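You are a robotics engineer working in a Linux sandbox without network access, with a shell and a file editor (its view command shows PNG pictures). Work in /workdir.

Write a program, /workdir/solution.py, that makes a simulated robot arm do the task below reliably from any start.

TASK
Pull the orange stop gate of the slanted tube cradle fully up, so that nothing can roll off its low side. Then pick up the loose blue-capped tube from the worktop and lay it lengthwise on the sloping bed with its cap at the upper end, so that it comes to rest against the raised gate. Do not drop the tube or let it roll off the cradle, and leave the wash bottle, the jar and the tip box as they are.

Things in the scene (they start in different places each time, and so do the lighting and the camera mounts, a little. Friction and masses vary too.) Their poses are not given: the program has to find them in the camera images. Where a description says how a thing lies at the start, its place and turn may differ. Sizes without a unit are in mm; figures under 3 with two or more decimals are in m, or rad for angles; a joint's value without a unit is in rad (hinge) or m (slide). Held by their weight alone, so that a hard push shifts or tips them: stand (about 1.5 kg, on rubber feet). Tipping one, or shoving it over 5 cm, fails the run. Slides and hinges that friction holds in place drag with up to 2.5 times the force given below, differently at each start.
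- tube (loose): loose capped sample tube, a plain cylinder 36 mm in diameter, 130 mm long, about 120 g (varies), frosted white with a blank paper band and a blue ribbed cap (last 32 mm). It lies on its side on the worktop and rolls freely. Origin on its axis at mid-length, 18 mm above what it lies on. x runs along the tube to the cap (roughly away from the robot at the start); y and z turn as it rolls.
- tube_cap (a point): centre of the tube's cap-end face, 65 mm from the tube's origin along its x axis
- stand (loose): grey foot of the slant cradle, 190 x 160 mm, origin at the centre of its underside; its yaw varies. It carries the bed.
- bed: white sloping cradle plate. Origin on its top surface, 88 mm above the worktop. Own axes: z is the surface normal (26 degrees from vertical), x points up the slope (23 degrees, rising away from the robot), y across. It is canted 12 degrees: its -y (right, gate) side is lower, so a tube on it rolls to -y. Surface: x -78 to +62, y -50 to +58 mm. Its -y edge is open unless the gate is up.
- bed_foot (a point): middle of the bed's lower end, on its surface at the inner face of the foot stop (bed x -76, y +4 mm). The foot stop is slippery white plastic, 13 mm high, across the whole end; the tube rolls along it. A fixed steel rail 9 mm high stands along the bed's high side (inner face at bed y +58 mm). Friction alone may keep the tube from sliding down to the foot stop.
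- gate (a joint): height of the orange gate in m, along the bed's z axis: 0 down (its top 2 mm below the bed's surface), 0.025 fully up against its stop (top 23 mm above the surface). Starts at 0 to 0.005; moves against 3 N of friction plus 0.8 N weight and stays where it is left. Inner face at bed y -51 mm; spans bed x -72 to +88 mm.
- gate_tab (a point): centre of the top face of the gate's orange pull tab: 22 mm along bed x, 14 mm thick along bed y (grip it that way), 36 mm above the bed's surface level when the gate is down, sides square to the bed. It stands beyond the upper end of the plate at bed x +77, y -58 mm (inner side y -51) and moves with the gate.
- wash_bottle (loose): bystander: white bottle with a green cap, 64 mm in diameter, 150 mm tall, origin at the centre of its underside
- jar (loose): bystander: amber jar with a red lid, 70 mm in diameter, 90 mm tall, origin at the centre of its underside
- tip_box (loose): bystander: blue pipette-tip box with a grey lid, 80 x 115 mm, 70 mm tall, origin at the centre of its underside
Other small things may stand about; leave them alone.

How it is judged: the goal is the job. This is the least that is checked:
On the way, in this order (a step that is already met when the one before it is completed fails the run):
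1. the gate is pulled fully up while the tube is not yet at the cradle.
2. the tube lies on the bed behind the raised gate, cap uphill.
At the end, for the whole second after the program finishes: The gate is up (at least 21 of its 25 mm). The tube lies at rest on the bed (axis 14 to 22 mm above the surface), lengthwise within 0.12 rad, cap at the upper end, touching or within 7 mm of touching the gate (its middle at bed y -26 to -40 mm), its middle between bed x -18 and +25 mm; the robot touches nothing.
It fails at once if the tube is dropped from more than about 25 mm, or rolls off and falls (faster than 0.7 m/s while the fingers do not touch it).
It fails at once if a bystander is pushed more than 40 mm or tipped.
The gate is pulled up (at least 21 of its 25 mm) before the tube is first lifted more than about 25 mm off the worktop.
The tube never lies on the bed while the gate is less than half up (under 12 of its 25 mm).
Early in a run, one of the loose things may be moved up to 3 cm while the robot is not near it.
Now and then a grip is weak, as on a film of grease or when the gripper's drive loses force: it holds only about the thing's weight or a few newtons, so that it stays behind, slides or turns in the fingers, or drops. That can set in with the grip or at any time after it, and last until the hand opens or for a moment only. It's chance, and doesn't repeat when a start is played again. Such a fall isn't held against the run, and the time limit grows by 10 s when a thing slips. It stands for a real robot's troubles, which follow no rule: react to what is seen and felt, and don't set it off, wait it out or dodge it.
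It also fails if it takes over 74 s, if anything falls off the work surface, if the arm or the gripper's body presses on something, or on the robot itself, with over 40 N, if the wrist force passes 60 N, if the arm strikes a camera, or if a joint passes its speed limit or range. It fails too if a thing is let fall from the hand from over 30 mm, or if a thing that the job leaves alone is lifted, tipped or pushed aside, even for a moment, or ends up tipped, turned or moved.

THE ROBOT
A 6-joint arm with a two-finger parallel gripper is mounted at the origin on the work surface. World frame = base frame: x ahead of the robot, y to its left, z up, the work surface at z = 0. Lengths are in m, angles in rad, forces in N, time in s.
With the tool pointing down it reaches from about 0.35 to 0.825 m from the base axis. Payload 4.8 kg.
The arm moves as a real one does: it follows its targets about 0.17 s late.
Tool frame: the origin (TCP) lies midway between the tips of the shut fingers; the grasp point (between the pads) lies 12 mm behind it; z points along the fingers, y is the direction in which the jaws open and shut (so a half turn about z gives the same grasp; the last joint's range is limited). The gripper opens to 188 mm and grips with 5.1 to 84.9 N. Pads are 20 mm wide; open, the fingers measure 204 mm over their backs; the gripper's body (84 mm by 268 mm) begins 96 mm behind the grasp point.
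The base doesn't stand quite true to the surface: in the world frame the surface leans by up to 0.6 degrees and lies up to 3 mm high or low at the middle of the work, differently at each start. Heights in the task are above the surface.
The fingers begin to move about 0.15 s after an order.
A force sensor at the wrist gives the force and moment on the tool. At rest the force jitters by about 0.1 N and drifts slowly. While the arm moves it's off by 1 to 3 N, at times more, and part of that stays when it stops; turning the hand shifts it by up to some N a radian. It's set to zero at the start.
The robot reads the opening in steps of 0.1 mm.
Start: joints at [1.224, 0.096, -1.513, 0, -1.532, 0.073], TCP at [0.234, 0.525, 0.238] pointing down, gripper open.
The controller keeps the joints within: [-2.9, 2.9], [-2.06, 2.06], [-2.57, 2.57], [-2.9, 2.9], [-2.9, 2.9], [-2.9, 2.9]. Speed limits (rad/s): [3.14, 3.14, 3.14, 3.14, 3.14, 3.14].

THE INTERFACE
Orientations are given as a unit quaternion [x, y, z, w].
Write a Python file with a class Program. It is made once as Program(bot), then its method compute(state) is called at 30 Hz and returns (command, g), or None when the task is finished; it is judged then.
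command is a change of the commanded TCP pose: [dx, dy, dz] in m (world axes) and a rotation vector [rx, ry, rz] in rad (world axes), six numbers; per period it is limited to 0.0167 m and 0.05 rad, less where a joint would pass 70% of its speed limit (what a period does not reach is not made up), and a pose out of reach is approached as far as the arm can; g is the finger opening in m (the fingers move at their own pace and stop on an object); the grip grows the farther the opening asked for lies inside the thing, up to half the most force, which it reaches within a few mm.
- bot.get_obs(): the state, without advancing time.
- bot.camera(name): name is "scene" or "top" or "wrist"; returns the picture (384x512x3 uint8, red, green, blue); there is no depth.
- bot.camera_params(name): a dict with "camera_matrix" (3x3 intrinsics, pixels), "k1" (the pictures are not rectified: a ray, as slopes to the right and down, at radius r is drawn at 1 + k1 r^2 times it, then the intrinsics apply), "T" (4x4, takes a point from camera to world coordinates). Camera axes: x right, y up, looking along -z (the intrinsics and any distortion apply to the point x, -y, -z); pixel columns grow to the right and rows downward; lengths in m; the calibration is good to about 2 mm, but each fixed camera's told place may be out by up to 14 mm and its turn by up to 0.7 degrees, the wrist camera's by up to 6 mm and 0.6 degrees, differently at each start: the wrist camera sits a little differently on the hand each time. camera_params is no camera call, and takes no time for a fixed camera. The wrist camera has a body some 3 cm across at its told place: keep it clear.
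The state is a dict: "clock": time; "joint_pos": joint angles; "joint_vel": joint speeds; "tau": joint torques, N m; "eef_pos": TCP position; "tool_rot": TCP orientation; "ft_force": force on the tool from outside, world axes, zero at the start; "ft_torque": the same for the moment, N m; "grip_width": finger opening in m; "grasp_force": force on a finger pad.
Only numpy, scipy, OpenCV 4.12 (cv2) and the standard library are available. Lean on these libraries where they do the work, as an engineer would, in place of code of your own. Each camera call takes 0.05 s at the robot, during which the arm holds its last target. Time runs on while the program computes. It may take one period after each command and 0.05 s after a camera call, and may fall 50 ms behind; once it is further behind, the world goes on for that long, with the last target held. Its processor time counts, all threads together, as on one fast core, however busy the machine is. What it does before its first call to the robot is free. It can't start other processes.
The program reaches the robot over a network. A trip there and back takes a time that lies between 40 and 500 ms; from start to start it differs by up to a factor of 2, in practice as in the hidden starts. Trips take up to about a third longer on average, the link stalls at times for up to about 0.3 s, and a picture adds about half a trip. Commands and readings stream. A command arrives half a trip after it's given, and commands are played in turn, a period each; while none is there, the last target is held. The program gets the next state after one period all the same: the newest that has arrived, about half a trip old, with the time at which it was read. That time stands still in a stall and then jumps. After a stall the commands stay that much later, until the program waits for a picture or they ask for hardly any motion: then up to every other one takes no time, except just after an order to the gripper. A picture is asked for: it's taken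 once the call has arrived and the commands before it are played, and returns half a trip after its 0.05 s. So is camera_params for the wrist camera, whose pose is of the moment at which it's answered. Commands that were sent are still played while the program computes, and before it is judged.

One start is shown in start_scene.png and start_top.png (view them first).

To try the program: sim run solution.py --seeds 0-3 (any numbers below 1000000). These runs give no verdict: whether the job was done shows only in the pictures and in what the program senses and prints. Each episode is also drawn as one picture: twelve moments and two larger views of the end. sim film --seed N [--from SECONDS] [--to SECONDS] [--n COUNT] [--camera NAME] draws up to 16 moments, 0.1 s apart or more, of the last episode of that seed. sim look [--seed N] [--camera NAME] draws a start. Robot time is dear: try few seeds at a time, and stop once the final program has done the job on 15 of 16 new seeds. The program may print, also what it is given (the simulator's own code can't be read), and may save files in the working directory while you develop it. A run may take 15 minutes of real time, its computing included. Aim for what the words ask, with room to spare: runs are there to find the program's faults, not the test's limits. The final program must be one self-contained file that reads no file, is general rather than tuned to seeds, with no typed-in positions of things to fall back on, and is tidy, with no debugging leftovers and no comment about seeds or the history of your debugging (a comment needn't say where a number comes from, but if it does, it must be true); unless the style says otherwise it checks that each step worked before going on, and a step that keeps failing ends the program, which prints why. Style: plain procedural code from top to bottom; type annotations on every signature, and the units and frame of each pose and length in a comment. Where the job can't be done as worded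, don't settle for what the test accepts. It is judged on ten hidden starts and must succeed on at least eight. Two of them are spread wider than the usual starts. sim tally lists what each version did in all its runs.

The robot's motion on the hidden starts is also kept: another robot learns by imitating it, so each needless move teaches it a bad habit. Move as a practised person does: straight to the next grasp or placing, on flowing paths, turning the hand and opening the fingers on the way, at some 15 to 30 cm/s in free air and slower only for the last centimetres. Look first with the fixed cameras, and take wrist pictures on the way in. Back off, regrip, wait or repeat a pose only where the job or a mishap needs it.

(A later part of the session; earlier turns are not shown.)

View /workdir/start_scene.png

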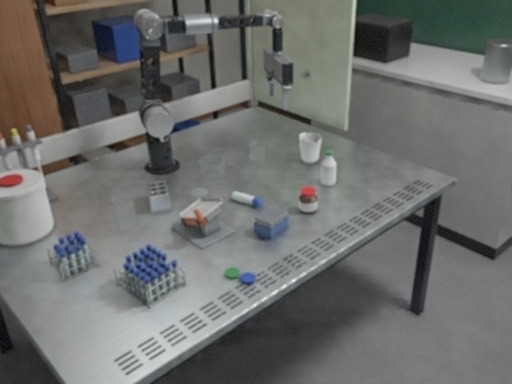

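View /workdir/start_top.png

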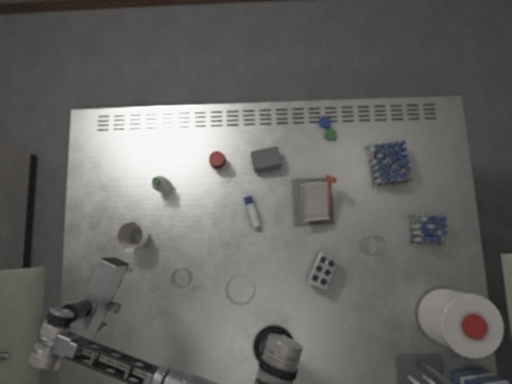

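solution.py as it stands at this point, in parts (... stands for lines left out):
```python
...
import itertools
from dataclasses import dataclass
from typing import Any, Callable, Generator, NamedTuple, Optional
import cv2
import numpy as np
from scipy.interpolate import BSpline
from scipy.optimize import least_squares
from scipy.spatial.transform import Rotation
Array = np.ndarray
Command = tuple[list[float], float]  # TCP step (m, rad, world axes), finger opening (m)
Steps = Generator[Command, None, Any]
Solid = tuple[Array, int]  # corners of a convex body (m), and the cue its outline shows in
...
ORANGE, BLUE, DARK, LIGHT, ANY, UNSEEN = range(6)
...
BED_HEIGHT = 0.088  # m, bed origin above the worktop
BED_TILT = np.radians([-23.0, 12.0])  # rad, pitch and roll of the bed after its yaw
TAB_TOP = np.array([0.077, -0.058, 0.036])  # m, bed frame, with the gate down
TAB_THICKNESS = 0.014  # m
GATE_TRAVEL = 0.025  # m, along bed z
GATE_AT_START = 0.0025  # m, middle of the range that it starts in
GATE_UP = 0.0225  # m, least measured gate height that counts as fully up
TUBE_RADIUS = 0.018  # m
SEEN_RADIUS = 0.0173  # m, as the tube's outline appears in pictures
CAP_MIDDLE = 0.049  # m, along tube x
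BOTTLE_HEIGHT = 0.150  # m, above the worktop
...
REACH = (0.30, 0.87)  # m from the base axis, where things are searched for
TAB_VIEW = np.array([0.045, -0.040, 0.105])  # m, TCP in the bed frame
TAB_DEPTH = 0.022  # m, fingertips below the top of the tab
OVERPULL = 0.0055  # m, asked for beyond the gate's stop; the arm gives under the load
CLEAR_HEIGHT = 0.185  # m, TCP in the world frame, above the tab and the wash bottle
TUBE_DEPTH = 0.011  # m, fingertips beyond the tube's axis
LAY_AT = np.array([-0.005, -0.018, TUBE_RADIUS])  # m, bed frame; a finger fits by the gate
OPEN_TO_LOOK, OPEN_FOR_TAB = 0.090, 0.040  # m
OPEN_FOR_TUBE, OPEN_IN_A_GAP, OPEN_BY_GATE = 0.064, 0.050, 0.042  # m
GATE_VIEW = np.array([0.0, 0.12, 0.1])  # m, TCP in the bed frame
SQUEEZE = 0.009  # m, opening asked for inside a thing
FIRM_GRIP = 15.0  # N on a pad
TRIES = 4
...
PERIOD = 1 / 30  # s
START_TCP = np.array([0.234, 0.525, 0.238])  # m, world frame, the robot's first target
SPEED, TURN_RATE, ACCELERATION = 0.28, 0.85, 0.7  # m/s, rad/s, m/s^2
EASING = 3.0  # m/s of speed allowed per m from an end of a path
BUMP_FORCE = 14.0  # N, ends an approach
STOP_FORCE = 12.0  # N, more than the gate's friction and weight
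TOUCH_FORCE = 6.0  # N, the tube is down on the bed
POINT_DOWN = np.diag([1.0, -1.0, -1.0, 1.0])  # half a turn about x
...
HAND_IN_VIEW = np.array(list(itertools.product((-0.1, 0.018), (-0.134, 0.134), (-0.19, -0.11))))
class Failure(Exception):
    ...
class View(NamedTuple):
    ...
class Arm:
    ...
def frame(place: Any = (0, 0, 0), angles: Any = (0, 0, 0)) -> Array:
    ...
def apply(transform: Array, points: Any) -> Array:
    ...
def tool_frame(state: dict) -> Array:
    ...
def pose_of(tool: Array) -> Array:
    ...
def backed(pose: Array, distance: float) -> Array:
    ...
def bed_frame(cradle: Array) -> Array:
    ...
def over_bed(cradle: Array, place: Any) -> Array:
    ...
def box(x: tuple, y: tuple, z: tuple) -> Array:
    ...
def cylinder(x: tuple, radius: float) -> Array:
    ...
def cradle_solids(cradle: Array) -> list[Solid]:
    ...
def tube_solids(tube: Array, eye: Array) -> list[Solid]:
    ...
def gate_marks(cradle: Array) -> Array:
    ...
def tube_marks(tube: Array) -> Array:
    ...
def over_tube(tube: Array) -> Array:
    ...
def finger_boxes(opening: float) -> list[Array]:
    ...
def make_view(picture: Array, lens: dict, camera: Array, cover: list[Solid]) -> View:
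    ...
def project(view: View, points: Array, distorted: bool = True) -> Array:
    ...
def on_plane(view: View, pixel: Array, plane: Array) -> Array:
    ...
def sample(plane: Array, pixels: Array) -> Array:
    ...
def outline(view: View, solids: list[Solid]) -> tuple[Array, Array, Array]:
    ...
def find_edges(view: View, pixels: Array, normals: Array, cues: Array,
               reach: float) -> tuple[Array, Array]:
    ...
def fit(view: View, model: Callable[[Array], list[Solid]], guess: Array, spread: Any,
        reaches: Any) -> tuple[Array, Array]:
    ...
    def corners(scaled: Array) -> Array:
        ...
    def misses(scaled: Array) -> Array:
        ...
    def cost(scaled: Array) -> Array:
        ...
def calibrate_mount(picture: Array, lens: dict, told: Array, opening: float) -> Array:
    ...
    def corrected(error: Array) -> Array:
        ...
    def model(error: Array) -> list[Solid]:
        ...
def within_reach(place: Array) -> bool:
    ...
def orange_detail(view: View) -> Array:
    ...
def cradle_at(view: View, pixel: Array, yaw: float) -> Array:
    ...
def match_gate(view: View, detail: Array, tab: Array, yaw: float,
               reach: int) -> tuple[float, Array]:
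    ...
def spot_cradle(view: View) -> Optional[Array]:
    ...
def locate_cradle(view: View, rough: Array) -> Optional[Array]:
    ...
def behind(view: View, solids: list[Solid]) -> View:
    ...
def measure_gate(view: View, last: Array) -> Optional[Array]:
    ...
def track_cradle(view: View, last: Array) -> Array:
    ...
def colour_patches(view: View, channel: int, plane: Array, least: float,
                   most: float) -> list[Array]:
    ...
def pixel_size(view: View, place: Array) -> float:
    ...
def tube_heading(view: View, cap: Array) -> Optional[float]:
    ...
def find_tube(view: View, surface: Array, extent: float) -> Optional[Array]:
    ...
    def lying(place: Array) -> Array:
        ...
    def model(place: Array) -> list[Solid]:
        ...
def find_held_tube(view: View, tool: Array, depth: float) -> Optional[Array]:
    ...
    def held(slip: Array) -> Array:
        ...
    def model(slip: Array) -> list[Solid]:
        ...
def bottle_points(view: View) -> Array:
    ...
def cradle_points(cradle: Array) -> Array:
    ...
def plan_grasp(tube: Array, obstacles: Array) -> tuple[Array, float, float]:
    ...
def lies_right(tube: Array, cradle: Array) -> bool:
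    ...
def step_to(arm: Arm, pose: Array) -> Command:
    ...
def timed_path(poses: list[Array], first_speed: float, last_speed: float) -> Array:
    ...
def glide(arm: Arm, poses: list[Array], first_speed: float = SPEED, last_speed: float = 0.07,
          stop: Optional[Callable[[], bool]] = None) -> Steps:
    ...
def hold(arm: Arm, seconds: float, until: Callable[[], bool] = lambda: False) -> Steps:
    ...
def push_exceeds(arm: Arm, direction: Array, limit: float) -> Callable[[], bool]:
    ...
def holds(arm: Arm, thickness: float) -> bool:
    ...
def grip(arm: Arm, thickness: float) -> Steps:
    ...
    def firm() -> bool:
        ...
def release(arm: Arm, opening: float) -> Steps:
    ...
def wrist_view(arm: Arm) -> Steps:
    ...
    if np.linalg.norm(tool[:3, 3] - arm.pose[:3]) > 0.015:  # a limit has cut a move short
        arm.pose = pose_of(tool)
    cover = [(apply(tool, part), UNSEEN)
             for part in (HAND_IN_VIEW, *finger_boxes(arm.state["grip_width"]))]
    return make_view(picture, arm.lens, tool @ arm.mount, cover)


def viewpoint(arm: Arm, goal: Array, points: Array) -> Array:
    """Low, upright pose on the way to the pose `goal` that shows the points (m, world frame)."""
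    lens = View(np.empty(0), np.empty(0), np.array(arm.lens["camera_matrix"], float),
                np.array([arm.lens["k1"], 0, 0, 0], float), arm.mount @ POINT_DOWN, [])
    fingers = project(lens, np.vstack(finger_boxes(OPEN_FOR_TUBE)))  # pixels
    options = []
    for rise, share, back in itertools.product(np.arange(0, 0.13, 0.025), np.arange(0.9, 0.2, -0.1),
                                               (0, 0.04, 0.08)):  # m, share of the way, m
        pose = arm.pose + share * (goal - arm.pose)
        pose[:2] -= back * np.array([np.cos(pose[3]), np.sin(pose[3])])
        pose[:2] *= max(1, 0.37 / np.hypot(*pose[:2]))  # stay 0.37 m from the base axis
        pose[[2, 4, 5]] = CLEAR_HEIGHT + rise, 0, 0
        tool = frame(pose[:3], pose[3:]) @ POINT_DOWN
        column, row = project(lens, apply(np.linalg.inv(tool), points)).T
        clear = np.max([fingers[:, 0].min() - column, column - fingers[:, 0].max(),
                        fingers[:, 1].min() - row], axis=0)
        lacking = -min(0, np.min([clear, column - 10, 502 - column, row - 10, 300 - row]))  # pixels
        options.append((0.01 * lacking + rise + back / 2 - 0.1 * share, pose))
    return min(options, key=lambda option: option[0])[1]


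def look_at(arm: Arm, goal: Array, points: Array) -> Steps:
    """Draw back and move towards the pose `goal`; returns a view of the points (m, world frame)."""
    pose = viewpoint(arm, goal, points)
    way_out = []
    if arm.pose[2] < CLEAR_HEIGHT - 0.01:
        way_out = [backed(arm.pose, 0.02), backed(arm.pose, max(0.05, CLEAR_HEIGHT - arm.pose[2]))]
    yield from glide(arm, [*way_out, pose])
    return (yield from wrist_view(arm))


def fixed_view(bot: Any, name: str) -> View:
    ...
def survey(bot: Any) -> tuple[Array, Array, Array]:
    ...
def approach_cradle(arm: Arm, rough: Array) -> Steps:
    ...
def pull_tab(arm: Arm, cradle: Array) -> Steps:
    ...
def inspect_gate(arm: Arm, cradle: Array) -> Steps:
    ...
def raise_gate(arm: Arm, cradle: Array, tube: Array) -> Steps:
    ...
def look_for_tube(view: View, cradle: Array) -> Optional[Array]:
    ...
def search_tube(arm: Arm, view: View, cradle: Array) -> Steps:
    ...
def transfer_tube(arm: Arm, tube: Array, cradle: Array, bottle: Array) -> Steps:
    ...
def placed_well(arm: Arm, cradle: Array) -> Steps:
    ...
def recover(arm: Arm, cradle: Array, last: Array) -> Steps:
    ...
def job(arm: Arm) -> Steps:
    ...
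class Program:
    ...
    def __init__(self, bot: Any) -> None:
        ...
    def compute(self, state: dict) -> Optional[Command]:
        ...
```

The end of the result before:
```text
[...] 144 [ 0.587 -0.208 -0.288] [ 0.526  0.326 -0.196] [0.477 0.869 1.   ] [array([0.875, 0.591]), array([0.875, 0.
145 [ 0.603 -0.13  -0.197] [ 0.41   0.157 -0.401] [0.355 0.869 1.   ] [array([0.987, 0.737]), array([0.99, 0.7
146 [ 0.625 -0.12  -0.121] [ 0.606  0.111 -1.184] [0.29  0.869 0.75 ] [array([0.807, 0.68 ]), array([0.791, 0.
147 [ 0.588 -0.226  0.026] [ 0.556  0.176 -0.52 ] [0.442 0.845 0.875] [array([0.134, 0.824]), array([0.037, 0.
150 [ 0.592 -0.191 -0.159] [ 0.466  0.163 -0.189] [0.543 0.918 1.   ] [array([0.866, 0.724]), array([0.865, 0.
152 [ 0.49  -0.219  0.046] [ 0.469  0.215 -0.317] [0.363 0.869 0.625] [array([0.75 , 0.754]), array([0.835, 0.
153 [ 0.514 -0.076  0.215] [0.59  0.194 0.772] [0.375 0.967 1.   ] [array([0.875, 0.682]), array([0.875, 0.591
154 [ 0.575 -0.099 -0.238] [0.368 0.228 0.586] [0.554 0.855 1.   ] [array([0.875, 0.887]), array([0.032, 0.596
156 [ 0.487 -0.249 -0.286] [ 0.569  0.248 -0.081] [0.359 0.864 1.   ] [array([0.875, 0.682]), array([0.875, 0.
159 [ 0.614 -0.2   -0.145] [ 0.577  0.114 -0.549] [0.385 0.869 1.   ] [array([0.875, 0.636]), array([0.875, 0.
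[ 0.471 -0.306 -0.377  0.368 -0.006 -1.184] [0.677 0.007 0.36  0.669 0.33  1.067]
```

```bash
cd /workdir; python3 - <<'E'
s=open('solution.py').read()
def between(a,b,new):
    global s
    s=s[:s.index(a)]+new+s[s.index(b):]
between("def viewpoint","def look_at",'''def viewpoint(arm: Arm, goal: Array, points: Array) -> Array:
    """Low, upright pose on the way to the pose `goal` that shows the points (m, world frame)."""
    def drawn_at(in_tool: Array) -> Array:
        local = apply(np.linalg.inv(arm.mount @ POINT_DOWN), in_tool)  # m, camera frame
        return (local / local[..., 2:] @ np.transpose(arm.lens["camera_matrix"]))[..., :2]

    # Candidates: extra height (m), shares of the way and of the turn, step back along tool x (m)
    rise, share, turn, back = np.array(list(itertools.product(
        np.arange(0, 0.13, 0.02), np.arange(0.3, 0.95, 0.05), (0, 0.3, 0.6, 0.9),
        np.arange(-0.04, 0.11, 0.02)))).T
    poses = arm.pose + share[:, None] * (goal - arm.pose)
    poses[:, 3] = arm.pose[3] + turn * (goal[3] - arm.pose[3])
    poses[:, :2] -= back[:, None] * np.c_[np.cos(poses[:, 3]), np.sin(poses[:, 3])]
    poses[:, :2] *= np.maximum(1, 0.37 / np.hypot(poses[:, :1], poses[:, 1:2]))  # m from the base
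    poses[:, 2], poses[:, 4:] = CLEAR_HEIGHT + rise, 0
    axes = Rotation.from_euler("ZYX", poses[:, 3:]).as_matrix() @ POINT_DOWN[:3, :3]
    column, row = drawn_at((points - poses[:, None, :3]) @ axes).T
    fingers = drawn_at(np.vstack(finger_boxes(OPEN_FOR_TUBE)))
    clear = np.max([fingers[:, 0].min() - column, column - fingers[:, 0].max(),
                    fingers[:, 1].min() - row], axis=0)
    margin = np.min([clear, column, 511 - column, row - 8, 295 - row], axis=(0, 1))  # pixels
    detour = rise + np.abs(back) / 2 + 0.1 * (1 - share) + 0.02 * np.abs(turn - share)
    return poses[np.argmin(detour - 0.01 * np.minimum(margin, 0))]


''')
open('solution.py','w').write(s)
E
OMP_NUM_THREADS=1 python3 dev/clear.py; sim run dev/rec.py --seeds 3,5,25,68,72,146 > /tmp/out.txt; cut -c1-210 /tmp/out.txt
```

```text
seed bottle body-cradle hand-cradle v w T rmin viewz viewdist camy umin vmin umax vmax
[  0.      0.014   0.021   0.029   0.28    0.386  12.933   0.406   0.185   0.023   0.086  31.31  -28.51  388.923 176.093]
[ 79.5     0.096   0.06    0.037   0.28    0.621  14.4     0.439   0.245   0.205   0.198  74.941  67.72  483.918 225.28 ]
[159.      0.202   0.064   0.041   0.28    0.899  16.367   0.497   0.305   0.382   0.363 225.47  180.843 504.625 298.154]
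[156.      0.014 146.      0.014 125.      0.025  19.      0.027]
[68.     0.021 63.     0.021 48.     0.022 52.     0.024]
[ 44.      0.029  48.      0.03   68.      0.032 117.      0.034]
[ 44.      0.086  77.      0.088 153.      0.101 100.      0.109]
seed 3: ran (19.86 s, 0.52 s of it while the program computed)
  peaks (forces smoothed over 0.04 s; joint_speed as a share of its limit): {'wrist_N': 12.74, 'joint_speed': 0.31}
  printed:
     0.00 spot_cradle [ 0.4855 -0.1658  0.0882  0.0743  0.0025] sup [array([0.37, 0.  , 0.83, 0.88, 0.  ])] 0.05s
     0.00 find_tube [0.3917 0.2139 0.018  0.4716 0.     0.    ] sup [array([0.  , 0.88, 0.  , 0.  , 0.71]), array([0.  , 0.88, 0.  , 0.  , 0.62]), array([0.  , 0.88, 0.  , 0.  , 0.71])] 0.06s
     0.00 calibrate_mount [ 0.084   0.0198 -0.1977  1.5725  0.0014  2.8773] sup [array([0. , 0. , 0.8, 0. , 0. ]), array([0. , 0. , 0.8, 0. , 0. ]), array([0. , 0. , 0.8, 0. , 0. ])] 0.20s
     4.19 locate_cradle [ 0.4835 -0.1566  0.0881  0.0714  0.0025] sup [array([0.96, 0.  , 0.34, 0.4 , 0.  ])] 0.05s
     9.24 measure_gate [ 0.4843 -0.151   0.0877  0.0653  0.0229] sup [array([0.77, 0.  , 0.71, 1.  , 0.  ]), array([0.79, 0.  , 0.7 , 1.  , 0.  ]), array([0.76, 0.  , 0.71, 1.  , 0.  ])] 0.09s
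    The gate is 23 mm up.
     9.24 find_tube [0.3705 0.2239 0.0175 0.4287 0.     0.    ] sup [array([0.  , 0.94, 0.  , 0.  , 0.98])] 0.02s
     9.24 plan_grasp (array([0.3705, 0.2239, 0.0065, 0.4287, 0.    , 0.    ]), 0.064, 0.011) sup [] 0.00s
    14.93 find_held_tube [ 0.0007  0.     -0.0099  0.     -0.0938  3.1416] sup [array([0.  , 0.22, 0.  , 0.  , 0.71]), array([0.  , 0.88, 0.  , 0.  , 0.45]), array([0.  , 0.3 , 0.  , 0.  , 0.49])] 0.21s
    14.93 track_cradle [ 0.4796 -0.1548  0.0873  0.0752  0.025 ] sup [array([1.  , 0.  , 0.43, 0.37, 0.  ])] 0.05s
    18.28 find_tube [ 0.4695 -0.1922  0.0924  0.0738 -0.4012  0.21  ] sup [array([0.  , 0.99, 0.  , 0.  , 0.89])] 0.04s
    18.28 track_cradle [ 0.4794 -0.155   0.0858  0.0782  0.025 ] sup [array([0.91, 0.  , 0.34, 0.  , 0.  ])] 0.04s
       tube in bed [-0.0092 -0.0332  0.0183 -0.004  -0.0006 -0.0012]
    18.28 lies_right True sup [] 0.00s
    The tube lies against the raised gate.
    /workdir/data/run_223176884.pkl
seed 5: ran (27.29 s, 0.44 s of it while the program computed)
  peaks (forces smoothed over 0.04 s; joint_speed as a share of its limit): {'wrist_N': 33.86, 'joint_speed': 0.4}
  printed:
     0.00 spot_cradle [ 0.6215 -0.1575  0.0882 -0.1554  0.0025] sup [array([0.31, 0.  , 0.87, 1.  , 0.  ])] 0.06s
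     0.00 find_tube [ 0.594   0.2547  0.018  -0.9576  0.      0.    ] sup [array([0.  , 1.  , 0.  , 0.  , 0.57]), array([0.  , 0.88, 0.  , 0.  , 0.68]), array([0.  , 0.05, 0.  , 0.  , 0.52])] 0.12s
     0.00 calibrate_mount [ 0.0803  0.0186 -0.203   1.5692 -0.0022  2.8765] sup [array([0.  , 0.  , 0.89, 0.  , 0.  ]), array([0.  , 0.  , 0.89, 0.  , 0.  ]), array([0.  , 0.  , 0.89, 0.  , 0.  ])] 0.26s
     4.60 locate_cradle [ 0.6286 -0.1594  0.0837 -0.145   0.0025] sup [array([0.95, 0.  , 0.75, 0.91, 0.  ])] 0.05s
     9.77 measure_gate [ 0.6251 -0.1562  0.0851 -0.1432  0.0251] sup [array([0.98, 0.  , 0.7 , 0.97, 0.  ])] 0.03s
    The gate is 25 mm up.
     9.77 find_tube [ 0.6458  0.2525  0.0165 -1.7369  0.      0.    ] sup [array([0.  , 0.54, 0.  , 0.  , 0.38]), array([0.  , 0.58, 0.  , 0.  , 0.35]), array([0.  , 0.  , 0.  , 0.  , 0.37])] 0.08s
     9.77 plan_grasp (array([ 0.6458,  0.2525,  0.0055, -1.7369,  0.    ,  0.    ]), 0.064, 0.011) sup [] 0.00s
    The fingers met something on the way to the tube.
    14.57 find_tube None sup [array([0.  , 0.03, 0.  , 0.  , 0.16])] 0.03s
    14.57 find_tube [ 0.5039  0.0901  0.0165 -0.5368  0.      0.    ] sup [array([0.  , 0.88, 0.  , 0.  , 0.86])] 0.03s
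    16.50 find_tube [ 0.467   0.0252  0.0166 -0.5305  0.      0.    ] sup [array([0.  , 1.  , 0.  , 0.  , 0.91])] 0.03s
    16.92 find_tube [ 0.4654  0.0228  0.0166 -0.5291  0.      0.    ] sup [array([0.  , 1.  , 0.  , 0.  , 0.94])] 0.03s
       tube in bed [-0.1957  0.1529 -0.0236 -0.4795  0.2795 -0.3576]
    16.92 lies_right False sup [] 0.00s
    16.92 plan_grasp (array([ 0.4654,  0.0228,  0.0056, -0.5291,  0.    ,  0.    ]), 0.064, 0.011) sup [] 0.00s
    22.73 find_held_tube [-0.0004  0.     -0.0105  0.     -0.0001  3.1416] sup [array([0.  , 0.98, 0.  , 0.  , 0.84])] 0.02s
    22.73 track_cradle [ 0.6245 -0.1577  0.0846 -0.1465  0.025 ] sup [array([1.  , 0.  , 0.6 , 0.83, 0.  ])] 0.05s
    25.65 find_tube [ 0.6051 -0.1915  0.0898 -0.1558 -0.3996  0.2131] sup [array([0.  , 1.  , 0.  , 0.  , 0.87])] 0.04s
    25.65 track_cradle [ 0.6246 -0.1582  0.0834 -0.145   0.025 ] sup [array([0.94, 0.  , 0.77, 0.73, 0.  ])] 0.04s
       tube in bed [-0.0108 -0.0326  0.0187 -0.0102 -0.0003 -0.0006]
    25.65 lies_right True sup [] 0.00s
    The tube lies against the raised gate.
    /workdir/data/run_223176961.pkl
seed 25: ran (19.56 s, 0.29 s of it while the program computed)
  peaks (forces smoothed over 0.04 s; joint_speed as a share of its limit): {'wrist_N': 22.03, 'joint_speed': 0.51}
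  printed:
     0.00 spot_cradle [ 0.4715 -0.1578  0.0881 -0.0749  0.0025] sup [array([0.19, 0.  , 0.06, 0.  , 0.  ]), array([0.16, 0.  , 0.08, 0.  , 0.  ]), array([0.35, 0.  , 0.87, 0.12, 0.  ])] 0.10s
     0.00 find_tube [ 0.367   0.1961  0.018  -0.6409  0.      0.    ] sup [array([0.  , 0.8 , 0.  , 0.  , 0.58]), array([0.  , 0.8 , 0.  , 0.  , 0.56]), array([0.  , 0.81, 0.  , 0.  , 0.57])] 0.05s
     0.00 calibrate_mount [ 0.087   0.0236 -0.1996  1.5749  0.0031  2.8745] sup [array([0.  , 0.  , 0.99, 0.  , 0.  ])] 0.05s
     4.06 locate_cradle [ 0.474  -0.1352  0.0852 -0.0868  0.0025] sup [array([0.98, 0.  , 0.21, 0.76, 0.  ])] 0.05s
     9.49 measure_gate [ 0.4697 -0.1354  0.0875 -0.0747  0.0251] sup [array([0.99, 0.  , 0.47, 0.  , 0.  ]), array([0.47, 0.  , 0.36, 0.15, 0.  ]), array([0.99, 0.  , 0.46, 0.  , 0.  ])] 0.09s
    The gate is 25 mm up.
     9.49 find_tube [ 0.3768  0.2012  0.0176 -0.5913  0.      0.    ] sup [array([0.  , 0.39, 0.  , 0.  , 0.  ]), array([0.  , 1.  , 0.  , 0.  , 0.97]), array([0.  , 0.  , 0.  , 0.  , 0.05])] 0.10s
     9.49 plan_grasp (array([ 0.3768,  0.2012,  0.0066, -0.5913,  0.    ,  0.    ]), 0.064, 0.011) sup [] 0.00s
    15.12 find_held_tube [ 0.0001  0.     -0.0107  0.     -0.0005  3.1416] sup [array([0.  , 1.  , 0.  , 0.  , 0.68])] 0.02s
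    15.12 track_cradle [ 0.4705 -0.1348  0.0883 -0.091   0.025 ] sup [array([1.  , 0.  , 0.24, 0.47, 0.  ])] 0.04s
    18.00 find_tube [ 0.4518 -0.1692  0.0936 -0.0962 -0.4004  0.2115] sup [array([0.  , 1.  , 0.  , 0.  , 0.93])] 0.03s
    18.00 track_cradle [ 0.4704 -0.1351  0.0877 -0.0898  0.025 ] sup [array([0.97, 0.  , 0.26, 0.65, 0.  ])] 0.03s
       tube in bed [-0.0119 -0.0324  0.0187 -0.006  -0.0002 -0.0005]
    18.00 lies_right True sup [] 0.00s
    The tube lies against the raised gate.
    /workdir/data/run_223178042.pkl
seed 68: ran (18.43 s, 0.36 s of it while the program computed)
  peaks (forces smoothed over 0.04 s; joint_speed as a share of its limit): {'wrist_N': 13.85, 'joint_speed': 0.64}
  printed:
     0.00 spot_cradle [ 0.5303 -0.115   0.0881  0.0812  0.0025] sup [array([0.28, 0.  , 0.87, 1.  , 0.  ])] 0.04s
     0.00 find_tube [ 0.482   0.0333  0.018  -0.2481  0.      0.    ] sup [array([0.  , 0.88, 0.  , 0.  , 0.59]), array([0.  , 0.88, 0.  , 0.  , 0.59]), array([0.  , 0.88, 0.  , 0.  , 0.59])] 0.05s
     0.00 calibrate_mount [ 0.0831  0.0203 -0.1982  1.5738 -0.0017  2.8775] sup [array([0.  , 0.  , 0.96, 0.  , 0.  ])] 0.04s
     3.98 locate_cradle [ 0.4905 -0.1275  0.0881  0.1025  0.0025] sup [array([0.91, 0.  , 0.55, 0.93, 0.  ])] 0.04s
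     9.07 measure_gate [ 0.4874 -0.1295  0.0866  0.1027  0.0257] sup [array([0.78, 0.  , 0.96, 0.87, 0.  ]), array([0.16, 0.  , 0.93, 0.87, 0.  ]), array([0.3 , 0.  , 0.96, 0.87, 0.  ])] 0.10s
    The gate is 26 mm up.
     9.07 find_tube [ 0.4592  0.0291  0.0172 -0.2966  0.      0.    ] sup [array([0.  , 1.  , 0.  , 0.  , 0.95])] 0.02s
     9.07 plan_grasp (array([ 0.4589,  0.0281,  0.0078, -0.2966,  0.    , -0.11  ]), 0.05, 0.00946) sup [] 0.00s
    13.86 find_held_tube [-0.0005  0.     -0.0088  0.     -0.0001  3.1416] sup [array([0.  , 0.88, 0.  , 0.  , 0.64])] 0.02s
    13.86 track_cradle [ 0.4878 -0.1304  0.0874  0.1054  0.025 ] sup [array([1.  , 0.  , 0.69, 0.49, 0.  ])] 0.04s
    16.77 find_tube [ 0.4761 -0.1671  0.0923  0.0997 -0.4003  0.2117] sup [array([0.  , 1.  , 0.  , 0.  , 0.92])] 0.08s
    16.77 track_cradle [ 0.4869 -0.1303  0.0867  0.1024  0.025 ] sup [array([0.93, 0.  , 0.64, 0.47, 0.  ])] 0.08s
       tube in bed [-0.0112 -0.0325  0.018  -0.0026  0.0006  0.0012]
    16.77 lies_right True sup [] 0.00s
    The tube lies against the raised gate.
    /workdir/data/run_223178524.pkl
seed 72: ran (20.81 s, 0.31 s of it while the program computed)
  peaks (forces smoothed over 0.04 s; joint_speed as a share of its limit): {'wrist_N': 12.56, 'joint_speed': 0.3}
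  printed:
     0.00 spot_cradle [ 0.537  -0.2306  0.0882 -0.2753  0.0025] sup [array([0.38, 0.  , 0.41, 0.25, 0.  ]), array([0.37, 0.  , 0.39, 1.  , 0.  ])] 0.08s
     0.00 find_tube [ 0.5046  0.302   0.018  -0.2057  0.      0.    ] sup [array([0.  , 0.87, 0.  , 0.  , 1.  ])] 0.04s
     0.00 calibrate_mount [ 0.0816  0.0189 -0.1962  1.5749  0.001   2.8746] sup [array([0.  , 0.  , 0.92, 0.  , 0.  ]), array([0.  , 0.  , 0.91, 0.  , 0.  ]), array([0.  , 0.  , 0.92, 0.  , 0.  ])] 0.07s
     4.29 locate_cradle [ 0.5232 -0.2268  0.0879 -0.2511  0.0025] sup [array([0.98, 0.  , 0.33, 0.72, 0.  ])] 0.06s
     9.62 measure_gate [ 0.5179 -0.2229  0.0898 -0.2562  0.0261] sup [array([0.76, 0.  , 0.53, 0.98, 0.  ]), array([0.6 , 0.  , 0.4 , 0.95, 0.  ]), array([0.98, 0.  , 0.48, 0.99, 0.  ])] 0.12s
    The gate is 26 mm up.
     9.62 find_tube [ 0.4729  0.3055  0.0187 -0.1794  0.      0.    ] sup [array([0.  , 1.  , 0.  , 0.  , 0.98])] 0.04s
     9.62 plan_grasp (array([ 0.4729,  0.3055,  0.0077, -0.1794,  0.    ,  0.    ]), 0.064, 0.011) sup [] 0.00s
    16.31 find_held_tube [ 0.0013  0.     -0.0099  0.     -0.0002  3.1416] sup [array([0.  , 1.  , 0.  , 0.  , 0.85])] 0.03s
    16.31 track_cradle [ 0.5113 -0.2236  0.0914 -0.2235  0.025 ] sup [array([1.  , 0.  , 0.14, 0.01, 0.  ])] 0.06s
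    19.22 find_tube [ 0.4909 -0.2562  0.097  -0.2471 -0.3967  0.2186] sup [array([0.  , 1.  , 0.  , 0.  , 0.84])] 0.04s
    19.22 track_cradle [ 0.513  -0.224   0.0899 -0.2393  0.025 ] sup [array([0.91, 0.  , 0.22, 0.  , 0.  ])] 0.05s
       tube in bed [-0.0099 -0.0332  0.0193 -0.008   0.0031  0.0061]
    19.22 lies_right True sup [] 0.00s
    The tube lies against the raised gate.
    /workdir/data/run_223200825.pkl
seed 146: ran (18.73 s, 0.12 s of it while the program computed)
  peaks (forces smoothed over 0.04 s; joint_speed as a share of its limit): {'wrist_N': 25.29, 'joint_speed': 0.54}
  printed:
     0.00 spot_cradle [ 0.6308 -0.1178  0.0883 -0.0863  0.0025] sup [array([0.35, 0.  , 0.82, 0.5 , 0.  ])] 0.04s
     0.00 find_tube [ 0.6068  0.1159  0.018  -1.1524  0.      0.    ] sup [array([0.  , 0.82, 0.  , 0.  , 0.73]), array([0.  , 0.68, 0.  , 0.  , 0.88])] 0.04s
     0.00 calibrate_mount [ 0.0874  0.0153 -0.2006  1.5648 -0.0062  2.8759] sup [array([0.  , 0.  , 0.92, 0.  , 0.  ]), array([0.  , 0.  , 0.95, 0.  , 0.  ])] 0.06s
     4.03 locate_cradle [ 0.6289 -0.1244  0.0855 -0.0949  0.0025] sup [array([0.92, 0.  , 0.23, 0.71, 0.  ])] 0.05s
     9.02 measure_gate [ 0.6251 -0.1255  0.0881 -0.0887  0.0252] sup [array([0.65, 0.  , 0.36, 0.63, 0.  ]), array([0.28, 0.  , 0.36, 0.64, 0.  ]), array([0.65, 0.  , 0.38, 0.63, 0.  ])] 0.15s
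    The gate is 25 mm up.
     9.02 find_tube [ 0.6038  0.1155  0.0177 -1.0274  0.      0.    ] sup [array([0.  , 0.85, 0.  , 0.  , 0.91])] 0.04s
     9.02 plan_grasp (array([ 0.6053,  0.1164,  0.01  , -1.0274,  0.    ,  0.22  ]), 0.05, 0.00792) sup [] 0.01s
    14.46 find_held_tube [-0.0008  0.     -0.0073  0.     -0.0001  3.1416] sup [array([0.  , 0.98, 0.  , 0.  , 0.46])] 0.02s
    14.46 track_cradle [ 0.6251 -0.1255  0.0881 -0.0887  0.0252] sup [array([0.  , 0.  , 0.84, 0.2 , 0.  ])] 0.03s
    17.18 find_tube [ 0.6029 -0.158   0.0928 -0.0946 -0.4003  0.2117] sup [array([0.  , 0.99, 0.  , 0.  , 0.83])] 0.04s
    17.18 track_cradle [ 0.6179 -0.1239  0.0872 -0.0638  0.025 ] sup [array([0.92, 0.  , 0.39, 0.  , 0.  ])] 0.05s
       tube in bed [-0.0096 -0.0321  0.0172 -0.0279 -0.0049 -0.0096]
    17.18 lies_right True sup [] 0.00s
    The tube lies against the raised gate.
    /workdir/data/run_223201091.pkl
seed 3 drawn, picture: /workdir/pics/film_14_3.png
seed 5 drawn, picture: /workdir/pics/film_14_5.png
seed 25 drawn, picture: /workdir/pics/film_14_25.png
seed 68 drawn, picture: /workdir/pics/film_14_68.png
seed 72 drawn, picture: /workdir/pics/film_14_72.png
seed 146 drawn, picture: /workdir/pics/film_14_146.png
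6 run
```

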